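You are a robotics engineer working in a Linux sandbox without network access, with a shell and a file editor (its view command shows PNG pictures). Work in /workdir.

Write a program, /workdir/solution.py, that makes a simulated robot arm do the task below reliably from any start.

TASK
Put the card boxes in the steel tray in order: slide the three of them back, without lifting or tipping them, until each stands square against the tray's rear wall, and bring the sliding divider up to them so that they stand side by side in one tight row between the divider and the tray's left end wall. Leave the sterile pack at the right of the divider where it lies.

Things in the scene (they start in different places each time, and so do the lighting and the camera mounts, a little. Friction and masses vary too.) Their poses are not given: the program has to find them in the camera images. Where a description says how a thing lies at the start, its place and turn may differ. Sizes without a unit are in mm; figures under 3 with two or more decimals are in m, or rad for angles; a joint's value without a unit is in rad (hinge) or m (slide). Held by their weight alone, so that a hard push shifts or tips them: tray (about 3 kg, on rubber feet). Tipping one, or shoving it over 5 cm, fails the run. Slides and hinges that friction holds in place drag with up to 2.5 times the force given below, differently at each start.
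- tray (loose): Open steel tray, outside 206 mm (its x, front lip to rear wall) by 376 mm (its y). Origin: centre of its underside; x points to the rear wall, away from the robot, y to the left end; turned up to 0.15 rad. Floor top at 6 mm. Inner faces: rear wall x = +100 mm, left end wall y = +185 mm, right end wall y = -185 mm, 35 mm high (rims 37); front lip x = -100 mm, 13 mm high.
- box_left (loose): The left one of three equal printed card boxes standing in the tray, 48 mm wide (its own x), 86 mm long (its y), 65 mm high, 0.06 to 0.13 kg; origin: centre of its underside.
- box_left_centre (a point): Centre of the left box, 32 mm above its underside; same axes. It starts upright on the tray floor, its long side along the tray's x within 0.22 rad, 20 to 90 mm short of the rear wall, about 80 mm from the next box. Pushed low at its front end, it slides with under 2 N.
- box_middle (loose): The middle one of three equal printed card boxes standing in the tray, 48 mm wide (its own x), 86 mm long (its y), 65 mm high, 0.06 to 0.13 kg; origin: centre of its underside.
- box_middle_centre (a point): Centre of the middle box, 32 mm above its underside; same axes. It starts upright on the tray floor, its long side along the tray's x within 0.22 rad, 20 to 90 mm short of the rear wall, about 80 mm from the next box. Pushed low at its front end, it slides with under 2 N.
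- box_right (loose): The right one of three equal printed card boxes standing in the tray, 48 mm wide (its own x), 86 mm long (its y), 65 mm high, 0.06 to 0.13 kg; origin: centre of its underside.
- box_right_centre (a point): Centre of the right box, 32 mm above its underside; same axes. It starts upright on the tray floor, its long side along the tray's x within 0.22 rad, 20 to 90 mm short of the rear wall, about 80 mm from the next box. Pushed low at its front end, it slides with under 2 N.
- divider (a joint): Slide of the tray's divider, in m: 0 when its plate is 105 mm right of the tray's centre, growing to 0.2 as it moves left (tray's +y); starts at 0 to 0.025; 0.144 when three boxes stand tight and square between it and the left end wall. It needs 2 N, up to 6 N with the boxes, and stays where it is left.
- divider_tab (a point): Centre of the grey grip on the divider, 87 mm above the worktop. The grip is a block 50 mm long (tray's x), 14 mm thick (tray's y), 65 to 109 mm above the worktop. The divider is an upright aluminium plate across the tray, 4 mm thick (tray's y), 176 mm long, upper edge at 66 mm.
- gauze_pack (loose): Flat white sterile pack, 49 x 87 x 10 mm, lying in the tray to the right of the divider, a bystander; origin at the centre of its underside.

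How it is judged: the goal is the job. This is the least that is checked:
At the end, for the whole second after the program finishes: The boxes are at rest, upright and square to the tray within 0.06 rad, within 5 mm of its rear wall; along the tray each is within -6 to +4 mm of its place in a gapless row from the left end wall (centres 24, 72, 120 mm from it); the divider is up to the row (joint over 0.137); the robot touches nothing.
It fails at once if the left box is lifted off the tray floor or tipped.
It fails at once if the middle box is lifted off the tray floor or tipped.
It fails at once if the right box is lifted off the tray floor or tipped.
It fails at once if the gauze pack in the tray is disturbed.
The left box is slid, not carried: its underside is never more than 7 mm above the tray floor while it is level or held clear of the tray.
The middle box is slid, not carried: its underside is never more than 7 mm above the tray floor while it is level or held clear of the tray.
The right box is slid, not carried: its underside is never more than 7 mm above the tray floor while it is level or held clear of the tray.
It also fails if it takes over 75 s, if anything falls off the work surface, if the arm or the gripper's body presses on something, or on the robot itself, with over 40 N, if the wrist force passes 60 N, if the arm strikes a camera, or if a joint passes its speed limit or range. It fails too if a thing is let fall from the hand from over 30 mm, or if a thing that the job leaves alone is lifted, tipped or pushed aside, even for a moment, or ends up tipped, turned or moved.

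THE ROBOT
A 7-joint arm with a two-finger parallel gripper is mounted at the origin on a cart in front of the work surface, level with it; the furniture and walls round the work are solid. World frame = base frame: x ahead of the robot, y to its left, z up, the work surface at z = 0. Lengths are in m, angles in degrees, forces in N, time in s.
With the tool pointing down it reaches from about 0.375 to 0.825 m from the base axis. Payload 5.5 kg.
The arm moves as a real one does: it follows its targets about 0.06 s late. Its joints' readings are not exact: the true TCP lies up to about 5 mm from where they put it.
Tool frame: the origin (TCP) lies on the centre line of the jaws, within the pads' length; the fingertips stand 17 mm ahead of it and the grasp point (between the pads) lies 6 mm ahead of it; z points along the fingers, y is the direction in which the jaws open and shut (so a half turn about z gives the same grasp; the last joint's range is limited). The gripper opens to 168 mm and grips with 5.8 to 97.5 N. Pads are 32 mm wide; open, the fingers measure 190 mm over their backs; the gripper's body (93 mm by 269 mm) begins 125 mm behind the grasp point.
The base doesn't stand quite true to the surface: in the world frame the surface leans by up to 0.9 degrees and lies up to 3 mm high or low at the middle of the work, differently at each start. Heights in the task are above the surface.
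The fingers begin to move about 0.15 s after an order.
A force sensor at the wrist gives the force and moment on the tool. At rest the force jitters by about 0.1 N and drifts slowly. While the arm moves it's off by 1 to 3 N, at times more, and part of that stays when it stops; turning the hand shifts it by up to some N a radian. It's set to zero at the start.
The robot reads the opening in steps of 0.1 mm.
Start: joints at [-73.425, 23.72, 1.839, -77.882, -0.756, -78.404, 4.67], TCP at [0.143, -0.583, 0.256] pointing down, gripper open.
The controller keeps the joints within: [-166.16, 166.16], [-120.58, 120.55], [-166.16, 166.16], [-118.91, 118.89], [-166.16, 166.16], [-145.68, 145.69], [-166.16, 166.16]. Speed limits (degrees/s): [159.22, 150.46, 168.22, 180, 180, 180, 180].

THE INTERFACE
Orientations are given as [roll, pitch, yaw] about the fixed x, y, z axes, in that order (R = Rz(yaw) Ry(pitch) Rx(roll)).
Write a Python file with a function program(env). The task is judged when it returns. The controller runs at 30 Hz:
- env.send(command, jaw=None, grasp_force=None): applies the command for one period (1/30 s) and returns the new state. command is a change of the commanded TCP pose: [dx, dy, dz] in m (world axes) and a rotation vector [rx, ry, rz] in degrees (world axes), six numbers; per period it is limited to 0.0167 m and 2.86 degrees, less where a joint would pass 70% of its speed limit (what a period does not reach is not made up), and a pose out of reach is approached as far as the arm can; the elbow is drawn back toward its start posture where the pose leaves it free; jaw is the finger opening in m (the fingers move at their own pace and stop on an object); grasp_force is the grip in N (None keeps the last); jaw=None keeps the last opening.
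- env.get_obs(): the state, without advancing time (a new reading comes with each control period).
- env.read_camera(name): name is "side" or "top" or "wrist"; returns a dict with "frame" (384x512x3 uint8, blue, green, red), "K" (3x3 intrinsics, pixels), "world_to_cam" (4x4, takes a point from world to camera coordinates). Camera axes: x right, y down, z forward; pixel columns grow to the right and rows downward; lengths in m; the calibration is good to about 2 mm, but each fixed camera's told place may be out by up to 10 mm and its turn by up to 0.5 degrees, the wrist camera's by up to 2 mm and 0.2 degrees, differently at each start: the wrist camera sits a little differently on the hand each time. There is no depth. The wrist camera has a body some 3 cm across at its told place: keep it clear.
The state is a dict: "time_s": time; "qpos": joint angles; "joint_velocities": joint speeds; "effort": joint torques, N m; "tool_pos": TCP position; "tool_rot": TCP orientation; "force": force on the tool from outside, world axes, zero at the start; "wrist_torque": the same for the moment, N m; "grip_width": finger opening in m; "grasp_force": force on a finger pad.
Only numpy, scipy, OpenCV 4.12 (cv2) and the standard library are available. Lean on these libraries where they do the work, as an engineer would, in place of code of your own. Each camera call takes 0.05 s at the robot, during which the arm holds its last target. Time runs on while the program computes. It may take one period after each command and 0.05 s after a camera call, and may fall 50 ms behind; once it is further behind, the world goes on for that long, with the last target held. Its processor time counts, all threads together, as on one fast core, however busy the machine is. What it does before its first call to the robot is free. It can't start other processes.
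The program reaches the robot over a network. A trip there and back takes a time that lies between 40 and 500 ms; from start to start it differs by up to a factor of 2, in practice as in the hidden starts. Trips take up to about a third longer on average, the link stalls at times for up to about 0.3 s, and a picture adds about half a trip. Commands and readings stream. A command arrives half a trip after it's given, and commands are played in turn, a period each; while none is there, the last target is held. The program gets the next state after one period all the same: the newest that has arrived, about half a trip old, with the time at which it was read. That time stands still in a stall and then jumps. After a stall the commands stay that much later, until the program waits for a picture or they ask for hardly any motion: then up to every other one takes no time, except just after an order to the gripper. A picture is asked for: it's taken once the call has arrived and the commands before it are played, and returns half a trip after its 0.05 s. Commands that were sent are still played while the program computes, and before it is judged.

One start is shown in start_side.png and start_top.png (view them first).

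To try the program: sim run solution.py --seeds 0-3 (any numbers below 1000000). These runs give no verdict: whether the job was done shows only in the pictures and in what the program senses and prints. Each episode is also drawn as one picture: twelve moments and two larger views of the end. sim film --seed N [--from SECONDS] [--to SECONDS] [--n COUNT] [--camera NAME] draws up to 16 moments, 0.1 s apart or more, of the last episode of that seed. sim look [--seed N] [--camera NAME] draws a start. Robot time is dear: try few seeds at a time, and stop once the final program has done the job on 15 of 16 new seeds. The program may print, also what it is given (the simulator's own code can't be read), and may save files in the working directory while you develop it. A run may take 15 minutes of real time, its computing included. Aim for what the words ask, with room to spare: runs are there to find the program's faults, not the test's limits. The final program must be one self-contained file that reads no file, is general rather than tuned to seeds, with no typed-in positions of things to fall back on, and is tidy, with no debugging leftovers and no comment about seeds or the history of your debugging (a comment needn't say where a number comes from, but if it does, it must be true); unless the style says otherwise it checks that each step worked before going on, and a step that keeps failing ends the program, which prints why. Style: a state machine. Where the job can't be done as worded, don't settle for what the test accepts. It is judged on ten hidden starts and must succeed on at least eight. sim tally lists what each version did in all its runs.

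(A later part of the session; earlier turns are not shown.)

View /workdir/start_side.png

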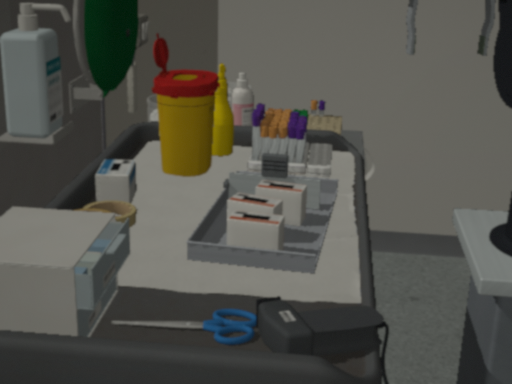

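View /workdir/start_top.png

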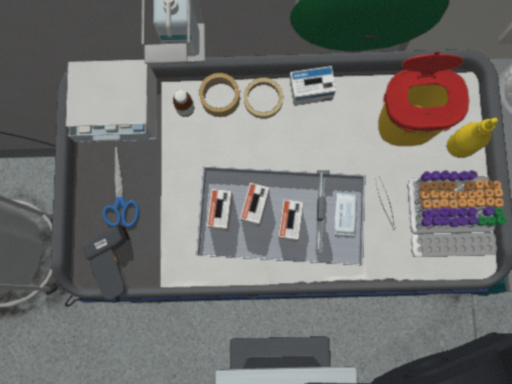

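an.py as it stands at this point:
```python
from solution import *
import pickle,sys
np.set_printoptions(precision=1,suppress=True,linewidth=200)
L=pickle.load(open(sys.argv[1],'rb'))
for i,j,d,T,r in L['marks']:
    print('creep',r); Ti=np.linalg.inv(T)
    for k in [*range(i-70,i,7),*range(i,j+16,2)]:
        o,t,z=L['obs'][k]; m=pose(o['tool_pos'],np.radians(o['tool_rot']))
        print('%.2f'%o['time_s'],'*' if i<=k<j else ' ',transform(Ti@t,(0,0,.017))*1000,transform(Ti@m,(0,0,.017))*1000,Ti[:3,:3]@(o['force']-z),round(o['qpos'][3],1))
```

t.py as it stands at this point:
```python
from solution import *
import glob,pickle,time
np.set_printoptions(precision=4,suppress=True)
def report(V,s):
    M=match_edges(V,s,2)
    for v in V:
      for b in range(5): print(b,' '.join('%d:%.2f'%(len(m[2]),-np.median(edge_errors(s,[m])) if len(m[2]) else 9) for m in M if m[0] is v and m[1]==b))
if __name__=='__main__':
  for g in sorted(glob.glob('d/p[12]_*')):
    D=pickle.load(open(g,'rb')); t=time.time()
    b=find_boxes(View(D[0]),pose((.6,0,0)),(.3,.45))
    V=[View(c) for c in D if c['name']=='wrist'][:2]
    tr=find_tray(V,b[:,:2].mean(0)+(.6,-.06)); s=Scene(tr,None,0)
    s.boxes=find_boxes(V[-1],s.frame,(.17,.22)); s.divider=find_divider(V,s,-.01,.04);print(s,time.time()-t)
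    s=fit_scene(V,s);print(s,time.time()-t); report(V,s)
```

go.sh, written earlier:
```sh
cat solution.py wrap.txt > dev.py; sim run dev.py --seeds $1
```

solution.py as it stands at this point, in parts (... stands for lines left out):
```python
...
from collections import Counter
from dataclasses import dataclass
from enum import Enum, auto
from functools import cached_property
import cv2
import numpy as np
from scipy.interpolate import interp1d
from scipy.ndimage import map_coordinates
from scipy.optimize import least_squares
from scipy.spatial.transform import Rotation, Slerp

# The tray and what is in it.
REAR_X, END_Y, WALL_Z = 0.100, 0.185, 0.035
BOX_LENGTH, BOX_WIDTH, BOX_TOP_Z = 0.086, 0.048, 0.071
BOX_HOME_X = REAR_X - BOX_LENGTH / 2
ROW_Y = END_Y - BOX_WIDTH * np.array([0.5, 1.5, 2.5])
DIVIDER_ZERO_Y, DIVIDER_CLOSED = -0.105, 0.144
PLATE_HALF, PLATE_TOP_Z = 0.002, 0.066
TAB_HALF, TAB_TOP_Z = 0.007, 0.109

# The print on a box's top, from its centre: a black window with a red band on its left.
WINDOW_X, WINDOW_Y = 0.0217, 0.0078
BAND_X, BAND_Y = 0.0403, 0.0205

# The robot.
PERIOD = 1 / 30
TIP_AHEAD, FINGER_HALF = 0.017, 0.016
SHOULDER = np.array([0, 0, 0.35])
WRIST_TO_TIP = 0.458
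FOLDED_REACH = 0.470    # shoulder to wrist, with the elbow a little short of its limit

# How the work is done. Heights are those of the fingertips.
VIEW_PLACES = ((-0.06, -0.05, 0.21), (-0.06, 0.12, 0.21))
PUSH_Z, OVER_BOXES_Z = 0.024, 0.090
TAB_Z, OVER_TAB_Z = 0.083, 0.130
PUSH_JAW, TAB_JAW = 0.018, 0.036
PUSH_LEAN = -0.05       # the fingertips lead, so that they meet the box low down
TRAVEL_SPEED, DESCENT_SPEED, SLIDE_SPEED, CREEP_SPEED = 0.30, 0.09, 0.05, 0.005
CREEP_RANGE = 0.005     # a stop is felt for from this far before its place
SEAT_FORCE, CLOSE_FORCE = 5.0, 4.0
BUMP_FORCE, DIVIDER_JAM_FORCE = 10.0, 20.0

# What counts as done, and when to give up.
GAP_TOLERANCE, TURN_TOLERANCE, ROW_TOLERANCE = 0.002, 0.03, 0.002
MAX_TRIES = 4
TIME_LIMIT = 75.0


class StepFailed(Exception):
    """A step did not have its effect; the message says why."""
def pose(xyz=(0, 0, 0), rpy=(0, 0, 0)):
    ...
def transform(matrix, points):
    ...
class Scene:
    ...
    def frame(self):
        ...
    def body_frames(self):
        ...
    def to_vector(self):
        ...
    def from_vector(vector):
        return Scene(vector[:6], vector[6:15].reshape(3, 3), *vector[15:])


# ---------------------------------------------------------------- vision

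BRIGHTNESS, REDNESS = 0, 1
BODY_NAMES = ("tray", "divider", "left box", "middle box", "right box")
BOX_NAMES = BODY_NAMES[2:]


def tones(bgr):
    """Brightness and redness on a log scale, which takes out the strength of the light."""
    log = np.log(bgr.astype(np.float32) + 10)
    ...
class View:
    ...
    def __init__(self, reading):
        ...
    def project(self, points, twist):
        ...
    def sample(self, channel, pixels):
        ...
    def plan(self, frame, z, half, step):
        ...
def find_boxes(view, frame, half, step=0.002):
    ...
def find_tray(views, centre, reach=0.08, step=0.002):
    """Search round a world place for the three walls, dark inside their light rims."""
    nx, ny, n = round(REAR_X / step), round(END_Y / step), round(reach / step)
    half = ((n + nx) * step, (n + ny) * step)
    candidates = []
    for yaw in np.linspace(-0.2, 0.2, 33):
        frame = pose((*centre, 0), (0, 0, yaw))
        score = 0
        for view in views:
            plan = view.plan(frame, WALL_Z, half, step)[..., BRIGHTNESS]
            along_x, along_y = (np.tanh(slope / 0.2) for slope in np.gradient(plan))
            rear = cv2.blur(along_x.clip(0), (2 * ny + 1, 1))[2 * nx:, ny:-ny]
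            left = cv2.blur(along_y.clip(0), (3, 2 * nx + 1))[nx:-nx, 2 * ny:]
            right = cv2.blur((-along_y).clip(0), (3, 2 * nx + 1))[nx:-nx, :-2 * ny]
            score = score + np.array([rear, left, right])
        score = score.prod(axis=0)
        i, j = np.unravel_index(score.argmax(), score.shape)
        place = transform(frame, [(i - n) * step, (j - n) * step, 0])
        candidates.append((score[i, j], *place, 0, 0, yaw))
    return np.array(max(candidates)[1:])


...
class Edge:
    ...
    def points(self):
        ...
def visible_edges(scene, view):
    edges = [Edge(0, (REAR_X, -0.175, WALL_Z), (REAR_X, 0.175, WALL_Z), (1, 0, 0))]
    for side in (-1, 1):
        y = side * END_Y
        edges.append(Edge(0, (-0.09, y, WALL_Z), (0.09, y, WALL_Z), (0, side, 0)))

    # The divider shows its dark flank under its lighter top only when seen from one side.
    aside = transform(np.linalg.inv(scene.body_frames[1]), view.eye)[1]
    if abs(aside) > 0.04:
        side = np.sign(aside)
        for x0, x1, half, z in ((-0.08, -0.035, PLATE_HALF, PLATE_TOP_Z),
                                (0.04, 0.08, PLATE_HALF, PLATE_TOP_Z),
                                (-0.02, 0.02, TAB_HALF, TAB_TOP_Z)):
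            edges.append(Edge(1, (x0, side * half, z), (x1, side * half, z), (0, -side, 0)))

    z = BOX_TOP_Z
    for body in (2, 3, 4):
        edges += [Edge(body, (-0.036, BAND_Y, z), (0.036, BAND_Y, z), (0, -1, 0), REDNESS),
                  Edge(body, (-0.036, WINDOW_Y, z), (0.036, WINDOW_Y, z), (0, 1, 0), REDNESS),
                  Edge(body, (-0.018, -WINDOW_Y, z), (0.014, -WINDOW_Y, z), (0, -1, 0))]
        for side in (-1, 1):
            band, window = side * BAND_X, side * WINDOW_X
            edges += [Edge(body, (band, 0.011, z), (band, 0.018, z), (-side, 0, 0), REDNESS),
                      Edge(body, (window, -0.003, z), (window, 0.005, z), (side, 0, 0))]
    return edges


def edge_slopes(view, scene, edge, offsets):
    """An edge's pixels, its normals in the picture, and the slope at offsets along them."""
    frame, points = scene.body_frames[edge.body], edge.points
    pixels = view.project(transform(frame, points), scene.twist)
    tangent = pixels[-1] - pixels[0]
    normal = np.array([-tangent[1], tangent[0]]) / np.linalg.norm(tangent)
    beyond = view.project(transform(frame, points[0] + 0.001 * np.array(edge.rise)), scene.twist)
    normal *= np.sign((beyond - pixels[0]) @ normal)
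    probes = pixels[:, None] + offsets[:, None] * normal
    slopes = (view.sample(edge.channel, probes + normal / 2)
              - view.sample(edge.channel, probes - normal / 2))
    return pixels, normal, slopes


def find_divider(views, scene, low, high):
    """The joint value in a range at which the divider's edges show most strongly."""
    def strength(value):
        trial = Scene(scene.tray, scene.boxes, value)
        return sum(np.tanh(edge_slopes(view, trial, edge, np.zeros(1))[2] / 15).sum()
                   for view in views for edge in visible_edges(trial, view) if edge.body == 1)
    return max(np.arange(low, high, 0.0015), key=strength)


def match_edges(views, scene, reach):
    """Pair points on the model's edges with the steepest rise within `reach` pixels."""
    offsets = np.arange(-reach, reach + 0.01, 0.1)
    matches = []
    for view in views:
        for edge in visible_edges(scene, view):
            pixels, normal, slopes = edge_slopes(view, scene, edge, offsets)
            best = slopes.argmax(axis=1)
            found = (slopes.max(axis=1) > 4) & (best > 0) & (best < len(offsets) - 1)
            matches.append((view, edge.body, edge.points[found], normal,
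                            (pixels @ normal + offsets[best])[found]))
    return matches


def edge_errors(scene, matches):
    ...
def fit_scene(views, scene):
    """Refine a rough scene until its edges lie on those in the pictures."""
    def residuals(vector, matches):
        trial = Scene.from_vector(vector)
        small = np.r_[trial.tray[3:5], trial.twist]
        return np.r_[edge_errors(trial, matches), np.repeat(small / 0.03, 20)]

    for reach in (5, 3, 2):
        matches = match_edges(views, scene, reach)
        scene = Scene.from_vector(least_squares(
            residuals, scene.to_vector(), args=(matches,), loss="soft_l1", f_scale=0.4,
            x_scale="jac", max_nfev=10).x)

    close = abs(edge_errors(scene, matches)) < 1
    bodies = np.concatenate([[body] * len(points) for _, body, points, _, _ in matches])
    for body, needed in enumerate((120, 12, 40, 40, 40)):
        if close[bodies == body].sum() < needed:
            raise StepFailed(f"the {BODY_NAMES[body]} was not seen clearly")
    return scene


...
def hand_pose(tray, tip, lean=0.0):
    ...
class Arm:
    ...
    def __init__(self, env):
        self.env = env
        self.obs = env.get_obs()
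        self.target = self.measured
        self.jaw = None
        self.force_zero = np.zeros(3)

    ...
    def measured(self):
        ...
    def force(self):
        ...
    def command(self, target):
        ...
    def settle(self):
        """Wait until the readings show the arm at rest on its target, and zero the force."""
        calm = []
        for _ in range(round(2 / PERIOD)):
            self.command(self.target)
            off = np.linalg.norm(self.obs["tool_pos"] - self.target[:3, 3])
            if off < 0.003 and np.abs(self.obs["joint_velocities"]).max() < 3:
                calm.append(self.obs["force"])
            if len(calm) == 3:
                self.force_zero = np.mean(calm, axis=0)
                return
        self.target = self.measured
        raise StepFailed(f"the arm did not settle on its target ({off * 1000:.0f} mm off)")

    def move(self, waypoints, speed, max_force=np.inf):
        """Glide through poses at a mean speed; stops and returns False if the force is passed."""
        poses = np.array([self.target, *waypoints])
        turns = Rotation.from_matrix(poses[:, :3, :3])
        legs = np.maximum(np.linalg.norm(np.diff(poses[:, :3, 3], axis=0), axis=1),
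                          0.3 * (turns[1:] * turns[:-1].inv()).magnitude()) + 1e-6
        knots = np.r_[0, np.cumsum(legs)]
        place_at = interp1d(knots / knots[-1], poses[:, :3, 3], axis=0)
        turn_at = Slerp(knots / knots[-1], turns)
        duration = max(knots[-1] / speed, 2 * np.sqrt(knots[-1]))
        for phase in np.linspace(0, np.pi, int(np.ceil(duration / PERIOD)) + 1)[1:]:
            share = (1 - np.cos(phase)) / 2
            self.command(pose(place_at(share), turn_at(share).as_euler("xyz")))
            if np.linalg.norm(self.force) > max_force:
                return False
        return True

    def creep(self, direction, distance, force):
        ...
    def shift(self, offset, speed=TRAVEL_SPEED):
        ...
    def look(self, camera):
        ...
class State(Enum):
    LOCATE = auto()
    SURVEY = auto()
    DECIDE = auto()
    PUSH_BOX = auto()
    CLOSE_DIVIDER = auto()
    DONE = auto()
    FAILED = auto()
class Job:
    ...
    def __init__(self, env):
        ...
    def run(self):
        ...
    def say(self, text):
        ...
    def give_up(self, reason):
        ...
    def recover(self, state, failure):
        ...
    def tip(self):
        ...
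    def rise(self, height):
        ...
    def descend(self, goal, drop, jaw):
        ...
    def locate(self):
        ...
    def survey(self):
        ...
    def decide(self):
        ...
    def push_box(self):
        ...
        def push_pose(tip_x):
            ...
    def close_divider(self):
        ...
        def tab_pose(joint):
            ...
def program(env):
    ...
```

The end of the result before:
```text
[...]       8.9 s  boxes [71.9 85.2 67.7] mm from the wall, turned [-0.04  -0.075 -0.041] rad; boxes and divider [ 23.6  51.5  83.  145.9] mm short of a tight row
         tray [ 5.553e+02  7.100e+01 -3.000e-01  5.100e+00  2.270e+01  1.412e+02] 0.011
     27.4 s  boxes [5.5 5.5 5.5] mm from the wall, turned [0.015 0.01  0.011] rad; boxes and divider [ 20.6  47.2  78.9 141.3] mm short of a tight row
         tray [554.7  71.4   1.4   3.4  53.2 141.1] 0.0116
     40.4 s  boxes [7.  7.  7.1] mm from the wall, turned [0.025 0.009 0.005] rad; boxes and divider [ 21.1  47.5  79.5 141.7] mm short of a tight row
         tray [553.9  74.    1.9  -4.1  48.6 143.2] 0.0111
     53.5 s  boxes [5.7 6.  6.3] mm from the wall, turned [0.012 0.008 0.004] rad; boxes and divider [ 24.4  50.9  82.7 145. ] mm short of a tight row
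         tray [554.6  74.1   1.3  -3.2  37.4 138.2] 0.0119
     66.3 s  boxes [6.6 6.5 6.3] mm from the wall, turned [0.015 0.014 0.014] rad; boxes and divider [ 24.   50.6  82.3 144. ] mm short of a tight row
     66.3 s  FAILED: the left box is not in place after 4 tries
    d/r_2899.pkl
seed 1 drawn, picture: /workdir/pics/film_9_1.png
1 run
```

```bash
cd /workdir; python3 an.py d/r_2899.pkl | head -120; cat > t3.py <<'E'
from t import *
import sys
L=pickle.load(open(sys.argv[1],'rb'));k=int(sys.argv[2])
P=L['pics'][1+2*k:3+2*k];V=[View(c) for c in P];s=Scene.from_vector(L['scenes'][k]); s=fit_scene(V,s);print(s);report(V,s)
ims=[]
for c,v in zip(P,V):
    im=cv2.resize(c['frame'][:230],None,fx=3,fy=3,interpolation=cv2.INTER_CUBIC)
    for e in visible_edges(s,v):
        for p in v.project(transform(s.body_frames[e.body],e.points),s.twist): cv2.circle(im,tuple(np.round(p*3+1).astype(int)),1,(0,255,0),-1)
    ims.append(im)
cv2.imwrite('m.png',np.vstack(ims))
E
python3 t3.py d/r_2899.pkl 2; python3 -c "
from t import *
L=pickle.load(open('d/r_2899.pkl','rb'))
for o,t,z in L['obs'][70:240:6]: print(o['time_s'],(o['tool_pos']-t[:3,3])*1000,o['joint_velocities'].round(1))
for c in L['pics'][1:]:
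  o=c['obs'];T=np.linalg.inv(c['world_to_cam']@pose(o['tool_pos'],np.radians(o['tool_rot'])));print(T[:3,3],Rotation.from_matrix(T[:3,:3]).as_euler('xyz'),o['qpos'].round(1))
"
```

View /workdir/m.png

```text
creep True
11.07   [-99.1  64.8  34.5] [-98.2  65.4  57.8] [-1.3  0.2  1. ] -113.6
11.31   [-99.   64.7  24. ] [-99.5  64.7  29. ] [-0.2  0.8 -0.7] -114.8
11.53   [-99.   64.7  24. ] [-100.    64.4   22.6] [0.6 0.1 0.8] -115.1
11.77   [-95.4  64.7  24. ] [-100.5   64.3   22.8] [0.2 0.3 0.5] -115.1
12.00   [-85.3  64.1  24. ] [-95.   64.5  24.1] [ 0.5 -0.3 -0.1] -114.9
12.24   [-70.6  61.8  24. ] [-79.8  65.7  25.9] [-1.2  1.2  2.1] -113.3
12.47   [-53.   61.5  24. ] [-67.3  60.3  24.2] [-1.7  0.4  2.2] -111.1
12.70   [-35.4  61.5  24. ] [-49.7  61.9  23.9] [-1.9  0.4  2.7] -108.5
12.93   [-20.5  61.5  24. ] [-32.4  61.8  23.9] [-0.1  0.7  1. ] -105.9
13.18   [-10.5  61.5  24. ] [-17.8  61.6  23.9] [-0.5  0.9  0.6] -103.7
13.41 * [-7.  61.5 24. ] [-9.1 61.5 23.9] [-0.4  0.1  0.2] -102.4
13.47 * [-6.7 61.5 24. ] [-7.8 61.5 23.9] [-0.4  0.5  0.5] -102.2
13.53 * [-6.3 61.5 24. ] [-7.2 61.5 23.9] [-0.2  0.6  0.5] -102.1
13.60 * [-6.  61.5 24. ] [-6.9 61.5 23.9] [-0.3  0.5  0.4] -102.1
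13.68 * [-5.7 61.5 24. ] [-6.8 61.6 24. ] [-0.6  0.3  0.3] -102.0
13.73 * [-5.3 61.5 24. ] [-6.5 61.6 24.1] [-0.6  0.7  0.2] -102.0
13.80 * [-5.  61.5 24. ] [-6.4 61.7 24.1] [-2.4  1.   0.3] -101.9
13.88 * [-4.7 61.5 24. ] [-6.4 61.7 24. ] [-4.8  0.8  4.7] -101.9
13.93   [-4.3 61.5 24. ] [-6.4 61.6 23.9] [-6.9  2.7  5.6] -101.8
14.00   [-6.3 61.5 24. ] [-6.3 61.5 23.9] [-8.1  3.6  6.5] -101.8
14.07   [-10.3  61.5  24. ] [-6.3 61.5 23.8] [-9.5  4.2  7.8] -101.7
14.14   [-12.3  61.5  24. ] [-6.3 61.4 23.8] [-9.8  3.2  7.2] -101.7
14.20   [-12.4  61.5  26.5] [-6.7 61.3 23.6] [1.8 0.6 1.4] -101.8
14.28   [-12.4  61.6  33.7] [-9.8 61.  22.5] [-0.1  0.4  0.6] -102.3
14.33   [-12.5  61.7  44.4] [-13.   60.9  22.3] [-2.1  0.2 -0.1] -102.7
14.41   [-12.6  61.8  57. ] [-12.9  60.8  25. ] [ 1.4  1.2 -0.9] -102.8
creep True
16.00   [-85.3 139.6  72.2] [-84.9 138.4  89.1] [-0.4 -0.6  1. ] -108.2
16.23   [-85.  139.3  41.8] [-82.6 139.4  68.9] [0.1 0.8 0.3] -109.2
16.48   [-84.9 139.1  24.3] [-85.1 138.3  35.5] [-0.2  0.3 -1.3] -110.8
16.70   [-84.9 139.1  24. ] [-85.7 138.4  22.5] [-0.1  0.2 -0.3] -111.4
16.93   [-82.7 139.1  24. ] [-85.6 137.6  22.6] [ 0.4 -0.1  0.5] -111.4
17.17   [-73. 139.  24.] [-81.5 139.3  24.5] [0.2 0.3 0.8] -111.0
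17.40   [-57.5 137.6  24. ] [-69.8 139.2  25.4] [-1.2 -0.1  1.2] -109.3
17.63   [-39.5 137.4  24. ] [-54.5 137.2  23.9] [-1.3 -0.1  1.3] -107.0
17.88   [-22.9 137.4  24. ] [-35.5 137.6  23.9] [ 0.4 -0.2  0.4] -104.3
18.11   [-11.2 137.4  24. ] [-19.8 137.4  23.8] [ 0.7 -0.   0.4] -101.9
18.33 * [ -7.  137.4  24. ] [ -9.8 137.4  23.9] [ 0.4 -0.1  0.1] -100.4
18.41 * [ -6.7 137.4  24. ] [ -8.  137.4  23.9] [ 0.4 -0.2  0.3] -100.1
18.48 * [ -6.3 137.4  24. ] [ -7.1 137.4  23.9] [-0.1 -0.1  0.3] -100.0
18.53 * [ -6.  137.4  24. ] [ -6.9 137.4  23.9] [-0.2  0.1  0.3] -100.0
18.61 * [ -5.7 137.4  24. ] [ -6.9 137.4  24. ] [-0.3  0.1 -0. ] -100.0
18.68 * [ -5.3 137.4  24. ] [ -6.5 137.5  24.2] [-0.1 -0.3  0.1] -99.9
18.73 * [ -5.  137.4  24. ] [ -6.4 137.5  24.2] [-1.9 -0.   0.3] -99.9
18.81 * [ -4.7 137.4  24. ] [ -6.3 137.5  24.1] [-4.   0.5  3.9] -99.8
18.87   [ -4.3 137.4  24. ] [ -6.3 137.5  24. ] [-6.   0.8  5.8] -99.8
18.93   [ -6.3 137.4  24. ] [ -6.2 137.5  23.9] [-7.4  0.8  7. ] -99.7
19.00   [-10.3 137.4  24. ] [ -6.2 137.4  23.8] [-8.6  1.1  8. ] -99.7
19.07   [-12.3 137.4  24. ] [ -6.2 137.4  23.8] [-8.8  0.4  7.4] -99.7
19.13   [-12.4 137.4  26.5] [ -6.6 137.2  23.6] [ 1.7 -0.5  0.9] -99.7
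19.20   [-12.4 137.5  33.7] [ -9.4 136.9  22.5] [ 0.9 -0.4  0.3] -100.2
19.27   [-12.5 137.6  44.4] [-13.5 137.   22.2] [-1.2 -0.5 -1.3] -100.7
19.33   [-12.6 137.7  57. ] [-13.1 137.5  24.4] [ 2.6  0.7 -0.3] -100.7
creep True
20.97   [-81.2 -15.7  79.5] [-82.  -17.3  90.1] [-0.4 -0.2 -0.1] -109.1
21.20   [-80.9 -16.   50.3] [-78.5 -15.   78.2] [-0.1  0.5 -0.2] -109.8
21.44   [-80.7 -16.2  26.7] [-81.4 -14.1  43.5] [-0.  -0.5 -0.7] -111.6
21.68   [-80.7 -16.2  24. ] [-82.  -15.5  23.2] [-0.1 -0.  -1.2] -112.5
21.90   [-79.9 -16.2  24. ] [-81.7 -16.1  22.5] [0.2 0.4 0.6] -112.5
22.14   [-72.1 -16.2  24. ] [-80.8 -16.4  23.3] [-0.7  0.3 -0.4] -112.5
22.38   [-57.7 -17.4  24. ] [-67.9 -15.6  25.7] [-1.  -0.3  1.5] -111.0
22.61   [-40. -18.  24.] [-54.  -17.4  23.9] [-0.7  0.3  1.4] -108.7
22.83   [-23.3 -18.   24. ] [-36.6 -18.   23.9] [0.2 0.2 0.5] -106.2
23.07   [-11.3 -18.   24. ] [-20.5 -17.9  23.8] [0.2 0.6 0.3] -103.8
23.31 * [ -7. -18.  24.] [ -9.6 -18.   23.8] [ 0.2 -0.2  0.5] -102.1
23.38 * [ -6.7 -18.   24. ] [ -8.  -18.   23.9] [-0.  -0.2  0.5] -101.9
23.44 * [ -6.3 -18.   24. ] [ -7.1 -18.   23.9] [0.3 0.1 0.1] -101.8
23.50 * [ -6. -18.  24.] [ -6.9 -18.   23.9] [-0.1  0.4  0.5] -101.8
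23.57 * [ -5.7 -18.   24. ] [ -6.9 -18.   23.9] [-0.3  0.4  0.2] -101.8
23.64 * [ -5.3 -18.   24. ] [ -6.6 -18.   24. ] [-0.6  0.3  0.4] -101.7
23.70 * [ -5. -18.  24.] [ -6.5 -17.9  24.1] [-2.   0.8  0.1] -101.7
23.77 * [ -4.7 -18.   24. ] [ -6.5 -17.8  24.1] [-3.4  0.8  0.3] -101.7
23.83 * [ -4.3 -18.   24. ] [ -6.4 -17.8  23.9] [-5.7  1.1  4.7] -101.6
23.91   [ -4.7 -18.   24. ] [ -6.4 -17.8  23.9] [-7.9  1.9  7.1] -101.6
23.98   [ -8.2 -18.   24. ] [ -6.4 -17.9  23.8] [-8.8  1.8  7.6] -101.5
24.03   [-11.6 -18.   24. ] [ -6.4 -17.9  23.8] [-9.9  2.   8.8] -101.5
24.10   [-12.2 -18.   24.7] [ -6.4 -17.9  23.8] [-9.5  1.2  9.1] -101.5
24.17   [-12.2 -17.9  29.8] [ -7.7 -18.   23.2] [1.2 0.5 1.2] -101.7
24.24   [-12.3 -17.8  39.5] [-11.8 -18.2  22.3] [-0.3 -0.3  0.2] -102.4
24.30   [-12.4 -17.7  52.9] [-13.6 -18.2  23.1] [-1.6 -0.3 -0.9] -102.6
24.38   [-12.6 -17.6  68.7] [-14.  -17.8  27.7] [ 0.8  0.4 -1.9] -102.5
creep True
27.86   [-62.4 123.6 208.4] [-62.3 123.3 208.4] [-0.2 -0.5  0.1] -93.5
28.10   [-53.3 111.4 183.3] [-62.4 123.  207.9] [-2.1 -0.5  1. ] -93.5
28.32   [-33.6  85.  129.3] [-48.7 110.7 177.1] [-0.3 -1.   1.1] -95.5
28.57   [-20.   66.8  92.2] [-29.8  81.3 118.4] [-0.3 -1.6 -0.8] -98.6
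28.80   [-19.2  65.7  90. ] [-20.6  66.5  88.5] [ 0.4 -1.2 -1.4] -99.6
29.02   [-19.2  65.7  87.3] [-19.4  66.2  89.3] [0.1 0.5 0.9] -99.7
29.27   [-18.7  65.6  63.7] [-17.   66.   87.5] [-0.4 -0.   2. ] -100.0
29.49   [-18.   65.4  34.5] [-18.1  65.4  59.6] [-0.6  0.   0.7] -101.4
29.73   [-17.8  65.4  24. ] [-19.2  64.9  29.1] [-0.2  0.4 -0.3] -102.7
29.96   [-17.8  65.4  24. ] [-18.7  64.9  22.4] [0.3 0.2 0.5] -103.0
30.20 * [-7.  65.4 24. ] [-18.3  64.2  22.8] [-2.7 -0.1 -1. ] -102.9
30.27 * [-6.7 65.4 24. ] [-13.4  65.1  24.5] [-0.9  0.   0.4] -102.4
30.33 * [-6.3 65.4 24. ] [-7.2 65.7 26.2] [ 1.1 -0.1  1.7] -101.6
30.39   [-6.  65.4 24. ] [-6.1 65.6 25.7] [-8.5  0.2  7.4] -101.2
30.46   [-8.  65.4 24. ] [-6.3 65.5 24.5] [-1.   0.3  0.4] -101.1
30.53   [-12.   65.4  24. ] [-6.4 65.4 24.3] [-0.3  0.1  0.1] -101.1
30.60   [-14.   65.4  24. ] [-6.2 65.6 24.3] [-2.   0.2 -0.1] -101.1
30.66   [-14.1  65.4  26.5] [-6.9 65.5 24.1] [1.7 0.5 1. ] -101.2
30.73   [-14.2  65.4  33.7] [-10.7  64.9  23.1] [0.1 0.2 0.1] -101.7
30.80   [-14.5  65.5  44.4] [-15.   64.7  22.8] [-2.7 -1.  -0.4] -102.2
30.86   [-14.7  65.6  57. ] [-14.6  65.2  24.8] [ 1.3  0.1 -0.6] -102.2
creep True
30.93   [-15.   65.6  69.6] [-17.   65.3  31.5] [-0.7 -0.6 -2.5] -102.0
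31.16   [-15.5  65.1  90. ] [-15.   66.8  75.4] [-0.8 -0.3  1.1] -99.9
31.40   [-17.2  29.5  90. ] [-13.7  65.3  92.4] [-1.2  2.3  0.3] -99.0
31.63   [-19.1 -11.3  90. ] [-17.1  21.8  90.7] [ 0.6 -0.3 -0.7] -99.4
31.86   [-19.3 -14.   90. ] [-19.3 -15.9  90.7] [-1.1 -2.7  0.8] -99.5
32.10   [-19.2 -14.   87.3] [-20.3 -16.1  90. ] [-0.2  0.2 -0.2] -99.6
32.33   [-18.7 -14.1  63.7] [-18.1 -15.3  87.2] [-0.5  0.1  1.6] -99.9
32.56   [-18.  -14.3  34.5] [-18.6 -13.2  58.8] [ 0.1 -0.  -0. ] -101.4
32.79   [-17.8 -14.3  24. ] [-19.3 -12.8  29.1] [-0.2  0.5 -0.5] -102.7
33.03   [-17.8 -14.3  24. ] [-18.8 -14.2  22.4] [-0.2 -0.2 -0.1] -102.9
33.27 * [ -7.  -14.3  24. ] [-18.4 -14.4  22.6] [-1.6 -0.4 -1. ] -102.9
33.33 * [ -6.7 -14.3  24. ] [-14.5 -14.1  24. ] [-1.1 -0.6  0.9] -102.6
33.40 * [ -6.3 -14.3  24. ] [ -7.1 -13.3  25.8] [ 0.8  0.  -0.2] -101.7
33.46   [ -6.  -14.3  24. ] [ -6.1 -13.1  25.4] [-9.8  1.2  8.2] -101.3
33.53   [ -8.  -14.3  24. ] [ -6.3 -13.3  24.2] [-2.   0.7  0.7] -101.2
Scene(tray=array([0.5549, 0.0747, 0.0003, 0.0003, 0.0343, 0.1409]), boxes=array([[ 0.0506,  0.1367,  0.0215],
       [ 0.0507,  0.0621,  0.0087],
       [ 0.0506, -0.0178,  0.0078]]), divider=np.float64(-0.0011197349479397617), twist=np.float64(0.012468193950008926))
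0 53:-0.00 6:1.75 45:0.20
1 11:-1.40 10:-0.25 10:-0.90
2 18:0.45 18:0.05 8:-0.15 4:0.15 4:0.50 4:-0.30 4:0.05
3 18:0.25 18:0.25 8:0.10 4:-0.10 4:-0.30 4:-0.00 4:-0.10
4 18:-0.10 18:0.50 8:-0.20 4:-0.00 4:-0.40 4:-0.00 4:-0.00
0 68:0.05 0:9.00 39:0.40
1 10:0.05 10:0.45 10:0.70
2 18:-0.10 18:0.10 8:0.15 4:0.30 4:0.40 4:-0.00 4:-0.10
3 18:0.20 18:0.25 8:0.10 4:0.10 4:0.40 4:-0.70 4:-0.20
4 18:0.40 18:-0.05 8:0.30 4:0.35 4:0.20 4:0.10 4:-0.00
2.8 [-11.9438 -17.1942   1.3544] [18.7 10.5 -0.  10.1 -4.3 -0.1  3. ]
3.0 [-1.1194  1.5598  0.6647] [11.5  5.1 -8.7  5.7 -1.4 -0.   0. ]
3.2 [ 0.1657 -0.9831  0.6618] [  8.4   1.6 -10.6   2.4  -0.   -1.1  -1.3]
3.4 [ 0.3308 -1.0124  0.8819] [ 8.6  2.1 -9.   2.3 -0.  -0.4 -1.2]
3.6083 [ 0.3284 -1.2209  0.6362] [ 7.8  1.8 -8.6  2.   0.  -0.3 -1.1]
3.8083 [ 0.1956 -0.7478  0.5924] [ 7.2  1.5 -7.9  1.9  0.8 -0.2 -1. ]
4.0083 [ 0.0964 -0.4655  0.5546] [ 6.7  1.4 -7.4  1.7  0.8 -0.1 -0.9]
4.2 [ 0.0594 -0.3538  0.5391] [ 6.2  1.3 -6.8  1.6  0.6 -0.1 -0.9]
4.4083 [ 0.0449 -0.3083  0.5322] [ 5.7  1.3 -6.4  1.6  0.6 -0.  -0.9]
4.6 [ 0.0369 -0.2935  0.5322] [ 5.3  1.2 -5.9  1.4  0.7 -0.  -0.8]
4.8083 [ 0.0324 -0.2822  0.5305] [ 4.9  1.1 -5.5  1.2  0.6 -0.1 -0.8]
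5.0083 [ 0.0319 -0.2745  0.5318] [ 4.6  1.  -5.1  1.2  0.6 -0.  -0.7]
5.2083 [ 0.0077  0.079  -0.0936] [ 4.2  1.2 -4.6  1.1  0.6  0.  -0.7]
5.4083 [ 0.0936  0.0121 -0.0181] [ 3.9  0.8 -4.5  1.1  0.6 -0.1 -0.7]
5.6 [-0.0837 -0.0168  0.0368] [ 3.6  0.9 -4.1  0.9  0.6  0.  -0.6]
5.8083 [-0.0283 -0.0019 -0.0024] [ 3.4  0.8 -3.8  0.9  0.6 -0.  -0.6]
6.0 [ 0.0297  0.0112 -0.0005] [ 3.1  0.7 -3.6  0.8  0.5  0.  -0.6]
6.2 [0.0841 0.0224 0.0004] [ 2.9  0.7 -3.3  0.8  0.5  0.  -0.5]
6.4 [-0.1129 -0.0198  0.0003] [ 2.7  0.7 -3.1  0.7  0.5  0.1 -0.5]
6.9 [-0.0391 -0.0579 -0.0342] [ 0.  -0.   0.   0.   0.  -0.1  0. ]
7.1083 [ -0.0596 -22.8724  -0.0329] [ 1.9  0.  -0.   0.1  0.   0.1 -0. ]
7.3083 [ -0.2936 -56.3372   0.2349] [21.   2.4  7.7  3.4  0.  -0.9 29.4]
7.5 [ -0.4881 -57.113    0.4747] [25.4  7.1 12.1  9.1 -2.1 -1.7 33. ]
7.7 [ -0.75   -28.5963   0.2946] [20.1  9.7  8.1 12.1 -2.5 -2.7 26.9]
7.9 [-0.9893  2.0395 -0.7126] [ 5.1  2.7  0.   2.8 -0.9 -0.7  3.2]
8.1083 [-0.4092 -0.3623 -0.4367] [ 1.8 -0.1 -4.9  0.8 -0.  -0.2 -0. ]
8.3083 [ 0.9524 -1.5293  0.9049] [ 3.2  0.8 -3.   1.   0.3 -0.1 -0.9]
8.5 [ 0.3235 -0.3872  0.236 ] [ 2.6  1.  -3.1  0.8  1.   0.1 -0.8]
9.4333 [0.0757 0.2377 0.5015] [-0.   0.   0.  -0.  -0.1 -0.   0. ]
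[ 0.0766 -0.01   -0.2202] [-0.2168 -0.0005  1.5703] [  10.2    9.6    1.3 -101.    -0.2  -69.4   11.6]
[ 0.0766 -0.0099 -0.2202] [-0.2169 -0.0004  1.5702] [ 27.   14.5   3.6 -94.8  -1.  -70.8  30.9]
[ 0.0765 -0.01   -0.2202] [-0.2168 -0.0002  1.5705] [ 10.9  15.9  -5.9 -93.6   2.2 -71.1  -3.5]
[ 0.0764 -0.0108 -0.2198] [-0.2176 -0.0009  1.5688] [ 25.5  15.5  -0.6 -93.5   0.8 -71.3  16.7]
[ 0.0765 -0.0103 -0.2207] [-0.216  -0.0003  1.5696] [ 27.1  17.   -3.  -91.5   1.6 -72.7  15.6]
[ 0.0765 -0.0093 -0.2191] [-0.2189 -0.0013  1.5717] [ 11.7  17.2  -6.9 -91.8   2.4 -72.5  -4. ]
[ 0.0767 -0.0099 -0.2202] [-0.2168 -0.0004  1.5703] [ 25.2  18.7  -1.2 -88.6   1.4 -75.6  15.5]
[ 0.0766 -0.0092 -0.2194] [-0.2186  0.0001  1.5709] [ 10.3  18.9  -5.1 -89.    1.8 -75.3  -3.3]
[ 0.0765 -0.0103 -0.2207] [-0.216  -0.0003  1.5697] [ 26.7  18.7  -2.1 -88.8   1.3 -75.2  16.2]
[ 0.0766 -0.0094 -0.2192] [-0.2186 -0.001   1.5715] [ 11.7  18.5  -5.8 -89.5   1.6 -74.9  -2.7]
Traceback (most recent call last):
  File "/workdir/an.py", line 9, in <module>
    print('%.2f'%o['time_s'],'*' if i<=k<j else ' ',transform(Ti@t,(0,0,.017))*1000,transform(Ti@m,(0,0,.017))*1000,Ti[:3,:3]@(o['force']-z),round(o['qpos'][3],1))
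    ~~~~~^^^^^^^^^^^^^^^^^^^^^^^^^^^^^^^^^^^^^^^^^^^^^^^^^^^^^^^^^^^^^^^^^^^^^^^^^^^^^^^^^^^^^^^^^^^^^^^^^^^^^^^^^^^^^^^^^^^^^^^^^^^^^^^^^^^^^^^^^^^^^^^^^^^^^^^^^^
BrokenPipeError: [Errno 32] Broken pipe
```

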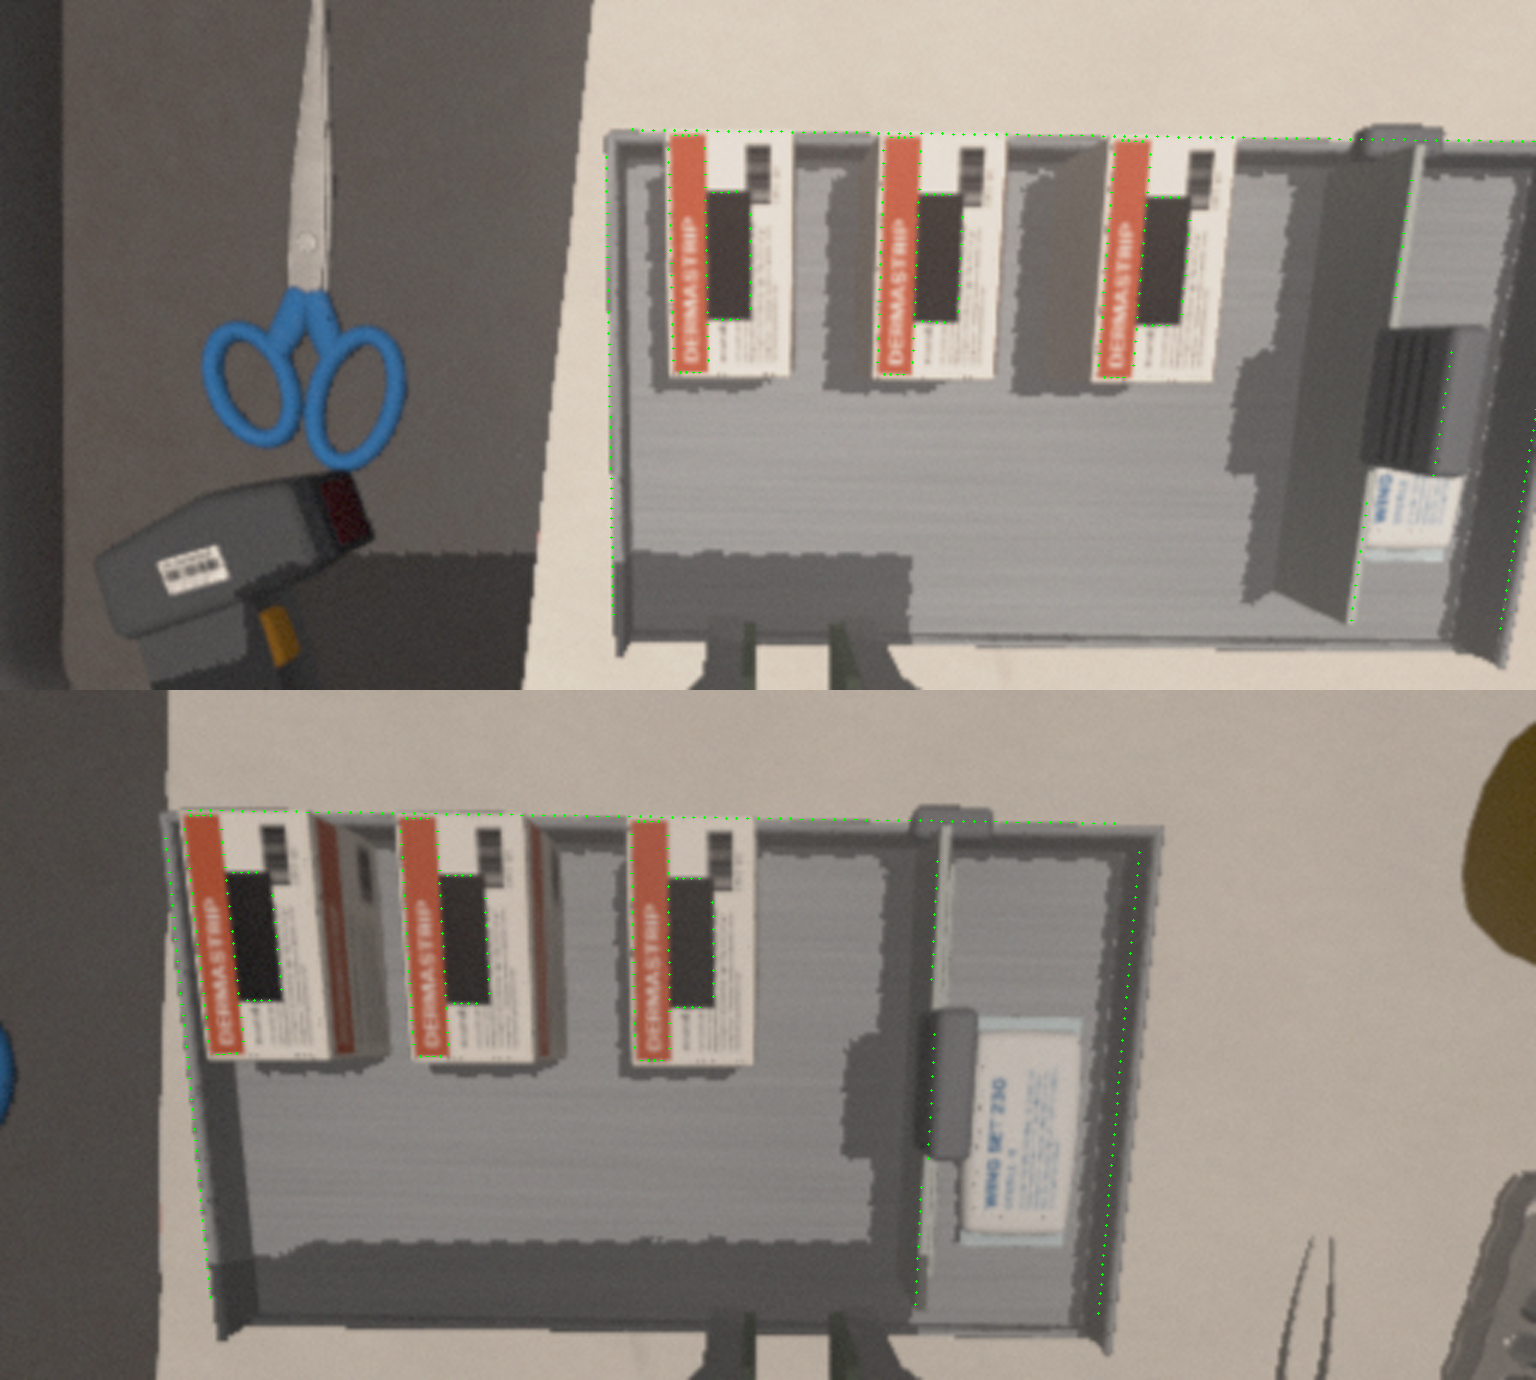

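```bash
cd /workdir; cat > t4.py <<'E'
from t import *
np.set_printoptions(precision=0,linewidth=250)
L=pickle.load(open('d/r_2899.pkl','rb'));D=pickle.load(open('d/p2_257290.pkl','rb'))
s2=Scene(np.array([0.5722, 0.1169, 0.0037, 0.0076, 0.0064, 0.1471]),np.zeros((3,3)),.01665,.011)
off=np.arange(-10,7.1,.5)
print(' '*8,' '.join('%3d'%o if o%1==0 else '   ' for o in off))
for P,s in ((L['pics'][1:3],Scene.from_vector(L['scenes'][0])),(D[1:],s2)):
  for c in P:
    v=View(c)
    for n,b,a,e,d in (('rear',0,(.1,0,.035),(.1,.1,.035),(1,0,0)),('left',0,(.06,.185,.035),(.09,.185,.035),(0,1,0)),('right',0,(0,-.185,.035),(.05,-.185,.035),(0,-1,0)),('plate',1,(.04,.002,.066),(.08,.002,.066),(0,-1,0))):
        p=np.linspace(a,e,40)[:,None]+off[:,None]*.001*np.array(d)
        print('%8s'%n,' '.join('%3d'%x for x in v.sample(0,v.project(transform(s.body_frames[b],p),s.twist)).mean(0)))
  print()
E
python3 t4.py
```

```text
         -10      -9      -8      -7      -6      -5      -4      -3      -2      -1       0       1       2       3       4       5       6       7
    rear  72  72  72  72  72  72  72  73  75  78  83  90  98 107 115 122 128 133 139 146 155 165 171 175 177 177 177 177 177 177 177 178 178 178 178
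    left  67  67  67  67  67  67  68  70  74  79  86  95 103 111 118 124 128 130 133 135 138 139 135 128 118 107  97  89  83  80  79  78  77  77  77
   right  92  90  90  90  90  90  87  84  81  78  75  74  73  73  73  72  72  72  72  72  72  72  72  72  73  73  74  75  77  80  85  91  98 106 114
   plate  72  72  72  73  73  72  72  73  72  72  72  72  72  72  72  73  74  77  83  94 109 124 137 144 146 145 141 136 132 129 127 126 126 125 125
    rear 100  98  96  95  95  95  96  97  99 103 109 118 128 139 149 157 163 169 176 185 195 206 213 217 218 219 219 219 219 219 218 218 218 218 219
    left 162 161 161 159 156 152 145 136 129 125 127 134 144 152 158 161 163 165 171 180 192 205 213 217 219 220 220 220 220 220 220 220 220 220 220
   right  97  97  97  97  97  97  97  98  98  98  98  98  98  98  99  99  99  99  99  99  99  99  99 100 100 100 100 100 100 100 101 101 101 101 101
   plate  80  80  80  80  81  81  81  81  82  82  81  81  81  80  80  82  86  94 109 125 144 161 170 176 177 175 170 164 161 158 157 156 156 157 157

    rear  93  91  90  90  89  86  81  75  65  56  49  45  43  43  43  44  48  53  61  72  84  96 107 115 120 122 122 121 122 124 126 127 128 129 129
    left  41  42  42  42  42  42  42  42  42  42  42  42  42  43  44  45  49  54  60  69  78  88  98 107 113 116 114 107  97  86  77  70  67  65  64
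   right  86  75  64  56  50  47  45  44  44  44  44  44  44  44  45  46  48  51  57  66  76  87  98 108 116 120 121 121 121 123 124 126 128 129 129
   plate 120 118 115 109 103  95  87  80  72  64  59  54  52  50  50  50  50  53  58  67  80  98 114 125 132 134 135 133 131 131 132 134 135 135 134
    rear 116 114 113 112 110 106 100  90  78  67  60  55  53  53  54  56  60  68  78  92 107 121 133 142 148 149 148 148 150 153 155 156 157 157 157
    left 166 166 166 165 165 163 162 159 155 145 133 115  95  76  67  59  60  64  73  85  99 115 129 139 145 145 137 127 114  99  90  84  81  80  79
   right  54  54  54  54  54  54  54  54  54  54  54  54  55  57  60  65  71  79  88  99 110 122 133 141 146 148 149 150 151 152 154 155 155 156 156
   plate  60  60  60  60  60  61  61  61  61  61  60  60  60  61  62  66  73  85 102 122 139 151 159 162 162 160 157 155 154 153 151 149 146 143 138
```

```bash
cd /workdir; python3 - <<'E'
s=open('solution.py').read()
def rep(a,b):
    global s
    assert a in s,a
    s=s.replace(a,b)
rep("REAR_X, END_Y, WALL_Z = 0.100, 0.185, 0.035","REAR_X, END_Y, WALL_Z, RIM_WIDTH = 0.100, 0.185, 0.035, 0.004")
rep('BODY_NAMES = (','TRAY, DIVIDER, *BOXES = range(5)\nBODY_NAMES = (')
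s=s.replace("Edge(0,","Edge(TRAY,").replace("Edge(1,","Edge(DIVIDER,").replace("body_frames[1]","body_frames[DIVIDER]").replace("edge.body == 1","edge.body == DIVIDER").replace("in (2, 3, 4)","in BOXES")
rep("""        for x0, x1, half, z in ((-0.08, -0.035, PLATE_HALF, PLATE_TOP_Z),
                                (0.04, 0.08, PLATE_HALF, PLATE_TOP_Z),
                                (-0.02, 0.02, TAB_HALF, TAB_TOP_Z)):
            edges.append(Edge(DIVIDER, (x0, side * half, z), (x1, side * half, z), (0, -side, 0)))
""","""        y, z = side * PLATE_HALF, PLATE_TOP_Z
        edges += [Edge(DIVIDER, (end * 0.034, y, z), (end * 0.082, y, z), (0, -side, 0))
                  for end in (-1, 1)]
""")
rep("TAB_HALF, TAB_TOP_Z = 0.007, 0.109","TAB_HALF = 0.007")
a=s.index("def edge_slopes");b=s.index("def find_divider")
s=s[:a]+'''def edge_slopes(view, scene, edge, offsets):
    """An edge's pixels, its normal in the picture, and its strength at offsets along that."""
    frame, points = scene.body_frames[edge.body], edge.points
    pixels = view.project(transform(frame, points), scene.twist)
    beyond = view.project(transform(frame, points + RIM_WIDTH * np.array(edge.rise)), scene.twist)
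    tangent = pixels[-1] - pixels[0]
    normal = np.array([-tangent[1], tangent[0]]) / np.linalg.norm(tangent)
    normal *= np.sign((beyond[0] - pixels[0]) @ normal)

    def slopes_round(centres):
        probes = centres[:, None] + offsets[:, None] * normal
        return (view.sample(edge.channel, probes + normal / 2)
                - view.sample(edge.channel, probes - normal / 2))

    slopes = slopes_round(pixels)
    if edge.body == TRAY:
        # A rim's outer edge can be the stronger one, so it is counted for the inner one.
        slopes += np.minimum(slopes, abs(slopes_round(beyond)))
    return pixels, normal, slopes


def box_cover(view, scene):
    """A mask of the picture's parts that the boxes hide, with a margin."""
    mask = np.zeros(view.tones.shape[:2], np.uint8)
    corners = [(i * (BOX_LENGTH / 2 + 0.006), j * (BOX_WIDTH / 2 + 0.003), z)
               for i in (-1, 1) for j in (-1, 1) for z in (WALL_Z, BOX_TOP_Z)]
    for body in BOXES:
        pixels = view.project(transform(scene.body_frames[body], corners), scene.twist)
        cv2.fillConvexPoly(mask, cv2.convexHull(pixels.round().astype(np.int32)), 1)
    return mask


'''+s[b:]
rep("""    for view in views:
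        for edge in visible_edges(scene, view):""","""    for view in views:
        cover = box_cover(view, scene)
        for edge in visible_edges(scene, view):""")
rep("""            matches.append((view, edge.body""","""            if edge.body not in BOXES:
                found &= map_coordinates(cover, pixels.T[::-1], order=0, cval=1) == 0
            matches.append((view, edge.body""")
rep("for reach in (5, 3, 2)","for reach in (8, 5, 3)")
rep("np.repeat(small / 0.03, 20)","np.repeat(small / 0.04, 60)")
rep("(120, 12, 40, 40, 40)","(120, 10, 50, 50, 50)")
rep("((-0.06, -0.05, 0.21), (-0.06, 0.12, 0.21))","((-0.06, -0.045, 0.21), (-0.06, 0.085, 0.21))")
rep("max(knots[-1] / speed, 2 * np.sqrt(knots[-1]))","knots[-1] / speed + 0.25")
a=s.index("        calm = []");b=s.index("        self.target = self.measured\n        raise")
s=s[:a]+'''        calm = {}
        for _ in range(round(2 / PERIOD)):
            self.command(self.target)
            off = np.linalg.norm(self.obs["tool_pos"] - self.target[:3, 3])
            if off < 0.003:
                calm[self.obs["time_s"]] = self.obs["force"]
            if len(calm) == 5:
                self.force_zero = np.mean(list(calm.values())[-3:], axis=0)
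                return
'''+s[b:]
open('solution.py','w').write(s)
E
cat > t5.py <<'E'
from t import *
import sys
np.set_printoptions(precision=1,linewidth=250)
E={}
for g in sys.argv[1:]:
    L=pickle.load(open(g,'rb')); P=L['pics'] if isinstance(L,dict) else L
    b=find_boxes(View(P[0]),pose((.6,0,0)),(.3,.45)); print(g)
    for k in range(1,len(P)-1,2):
        V=[View(c) for c in P[k:k+2]]
        tr=find_tray(V,b[1:,:2].mean(0)+(.6,0)); bx=find_boxes(max(V,key=lambda v:v.eye[1]),pose(tr[:3],tr[3:]),(.2,.24))
        rng=(-.008,.033) if bx[2,1]<.03 else (.12,.155)
        s=fit_scene(V,Scene(tr,bx,find_divider(V,Scene(tr,bx,0),*rng)))
        M=match_edges(V,s,3); e=edge_errors(s,M); bo=np.concatenate([[m[1]]*len(m[2]) for m in M])
        print(s.to_vector()*1000,[int((abs(e[bo==i])<1).sum()) for i in range(5)],'%.2f'%np.median(abs(e)))
        for v in V:
          for bb in range(5):
            for i,m in enumerate([m for m in M if m[0] is v and m[1]==bb]):
                if len(m[2]): E.setdefault((min(bb,2),i),[]).append(-np.median(edge_errors(s,[m])))
print({k:'%.2f/%.2f'%(np.mean(v),np.std(v)) for k,v in E.items()})
E
python3 t5.py d/r_2899.pkl d/p2_257290.pkl
```

```text
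d/r_2899.pkl
[551.7  70.2  -0.2   0.1   3.2 140.  -10.5 141.4 -41.2 -23.7  65.5 -73.6  -6.1 -13.7 -39.1   3.2  11.5] [256, 36, 120, 120, 117] 0.20
[551.6  69.9  -0.3   0.8  12.9 139.5  55.8 140.8  14.3  55.9  66.2  11.1  56.1 -13.5  15.    3.2  11.2] [174, 43, 120, 120, 118] 0.30
[551.7  69.9  -0.4   0.7  13.5 139.4  55.5 140.9  16.3  55.7  66.4   7.6  55.7 -13.5  12.7   3.2  11.5] [180, 42, 120, 120, 120] 0.30
[551.6  69.8  -0.4   0.5   9.6 139.3  56.1 140.9   5.9  56.2  66.4   7.8  56.2 -13.4  11.7   3.3  10.2] [175, 39, 120, 120, 118] 0.30
[551.6  69.8  -0.4   1.9  11.2 139.7  56.  140.9   6.2  56.   66.4  10.9  56.1 -13.3  15.1   3.3  11.4] [172, 40, 119, 120, 119] 0.30
d/p2_257290.pkl
[ 572.3  116.9    3.4    6.9    3.8  146.7  -12.4  147.4  -84.3  -22.2   67.2  172.2  -13.9  -13.7 -213.5   16.6   10.7] [305, 44, 120, 119, 120] 0.30
{(0, 0): '0.03/0.09', (0, 1): '0.24/0.27', (0, 2): '0.40/0.19', (1, 0): '0.10/0.32', (1, 1): '-0.05/0.54', (2, 0): '0.15/0.16', (2, 1): '0.17/0.20', (2, 2): '0.07/0.30', (2, 3): '0.07/0.20', (2, 4): '0.02/0.25', (2, 5): '-0.04/0.22', (2, 6): '-0.06/0.19'}
```

```bash
cd /workdir; sed -i 's/= 0.002, 0.03, 0.002/= 0.0025, 0.035, 0.002/' solution.py; sh go.sh 2-3
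```

```text
seed 2: ran (62.21 s, 2.58 s of it while the program computed)
  peaks (forces smoothed over 0.04 s; joint_speed as a share of its limit): {'wrist_N': 13.21, 'joint_speed': 0.23}
  printed:
         tray [ 567.    -9.8   -1.     1.6    5.4 -119.1] 0.0127
      4.9 s  boxes [55.  52.1 63. ] mm from the wall, turned [-0.192 -0.028  0.08 ] rad; boxes and divider [ 16.5  50.7  81.5 122.1] mm short of a tight row
         tray [ 5.664e+02 -9.600e+00 -4.000e-01  6.100e+00  1.410e+01 -1.162e+02] 0.014
     26.5 s  boxes [1.4 1.6 1.5] mm from the wall, turned [0.013 0.008 0.008] rad; boxes and divider [ 15.8  50.2  81.7 121.9] mm short of a tight row
         tray [ 5.661e+02 -9.600e+00  4.000e-01  2.500e+00  1.380e+01 -1.139e+02] 0.0138
     36.9 s  boxes [0.8 0.9 1.1] mm from the wall, turned [-0.023 -0.022 -0.025] rad; boxes and divider [-0.5 -1.1 -1.6  2.1] mm short of a tight row
         tray [ 5.661e+02 -9.600e+00  5.000e-01  2.500e+00  1.430e+01 -1.133e+02] 0.0141
     44.8 s  boxes [0.7 0.9 1. ] mm from the wall, turned [-0.018 -0.023 -0.024] rad; boxes and divider [-0.6 -1.  -1.6  2.1] mm short of a tight row
         tray [ 566.    -9.6    0.7    3.5   15.4 -113.1] 0.0143
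     52.6 s  boxes [0.9 0.9 1. ] mm from the wall, turned [-0.022 -0.02  -0.023] rad; boxes and divider [-0.5 -1.1 -1.8  2. ] mm short of a tight row
         tray [ 5.661e+02 -9.700e+00  5.000e-01  2.700e+00  1.630e+01 -1.138e+02] 0.014
     60.5 s  boxes [1.1 1.2 1.1] mm from the wall, turned [-0.021 -0.023 -0.021] rad; boxes and divider [-0.6 -1.1 -1.7  2. ] mm short of a tight row
     60.5 s  FAILED: the divider is not in place after 4 tries
    d/r_0206.pkl
seed 3: stopped at 75.00 s: out of time (75.0 s, 2.42 s of it while the program computed)
  peaks (forces smoothed over 0.04 s; joint_speed as a share of its limit): {'wrist_N': 15.38, 'joint_speed': 0.26}
  printed:
         tray [484.4  55.6  -2.2   0.8  -6.3  -2.2] 0.0119
      5.2 s  boxes [82.  51.2 41.7] mm from the wall, turned [ 0.067 -0.025 -0.167] rad; boxes and divider [ 19.2  50.8  77.7 130.6] mm short of a tight row
         tray [484.4  55.4  -2.    5.1  -3.7  -2. ] 0.0121
     26.3 s  boxes [2.  1.8 1.8] mm from the wall, turned [0.014 0.012 0.019] rad; boxes and divider [ 18.4  50.3  79.  130. ] mm short of a tight row
         tray [484.4  55.5  -1.6   5.   -4.4  -2.3] 0.0121
     36.8 s  boxes [2.6 2.5 2.4] mm from the wall, turned [-0.04  -0.042 -0.044] rad; boxes and divider [ 1.2  0.5 -0.2  3.5] mm short of a tight row
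         tray [484.4  55.5  -1.8   5.   -4.5  -2.2] 0.0125
     54.2 s  boxes [2.6 2.6 2.2] mm from the wall, turned [-0.032 -0.034 -0.027] rad; boxes and divider [3.1 2.4 2.5 6.7] mm short of a tight row
         tray [484.4  55.5  -1.8   5.6  -4.4  -1.8] 0.0131
     67.4 s  boxes [2.4 2.2 2.2] mm from the wall, turned [-0.018 -0.018 -0.023] rad; boxes and divider [3.5 3.2 2.6 7. ] mm short of a tight row
         tray [484.3  55.5  -1.7   5.2  -4.6  -1.3] 0.0126
     74.6 s  boxes [2.2 2.1 2. ] mm from the wall, turned [-0.02  -0.026 -0.026] rad; boxes and divider [2.8 2.  1.2 5.2] mm short of a tight row
    d/r_6011.pkl
seed 2 drawn, picture: /workdir/pics/film_11_2.png
seed 3 drawn, picture: /workdir/pics/film_11_3.png
2 run
```

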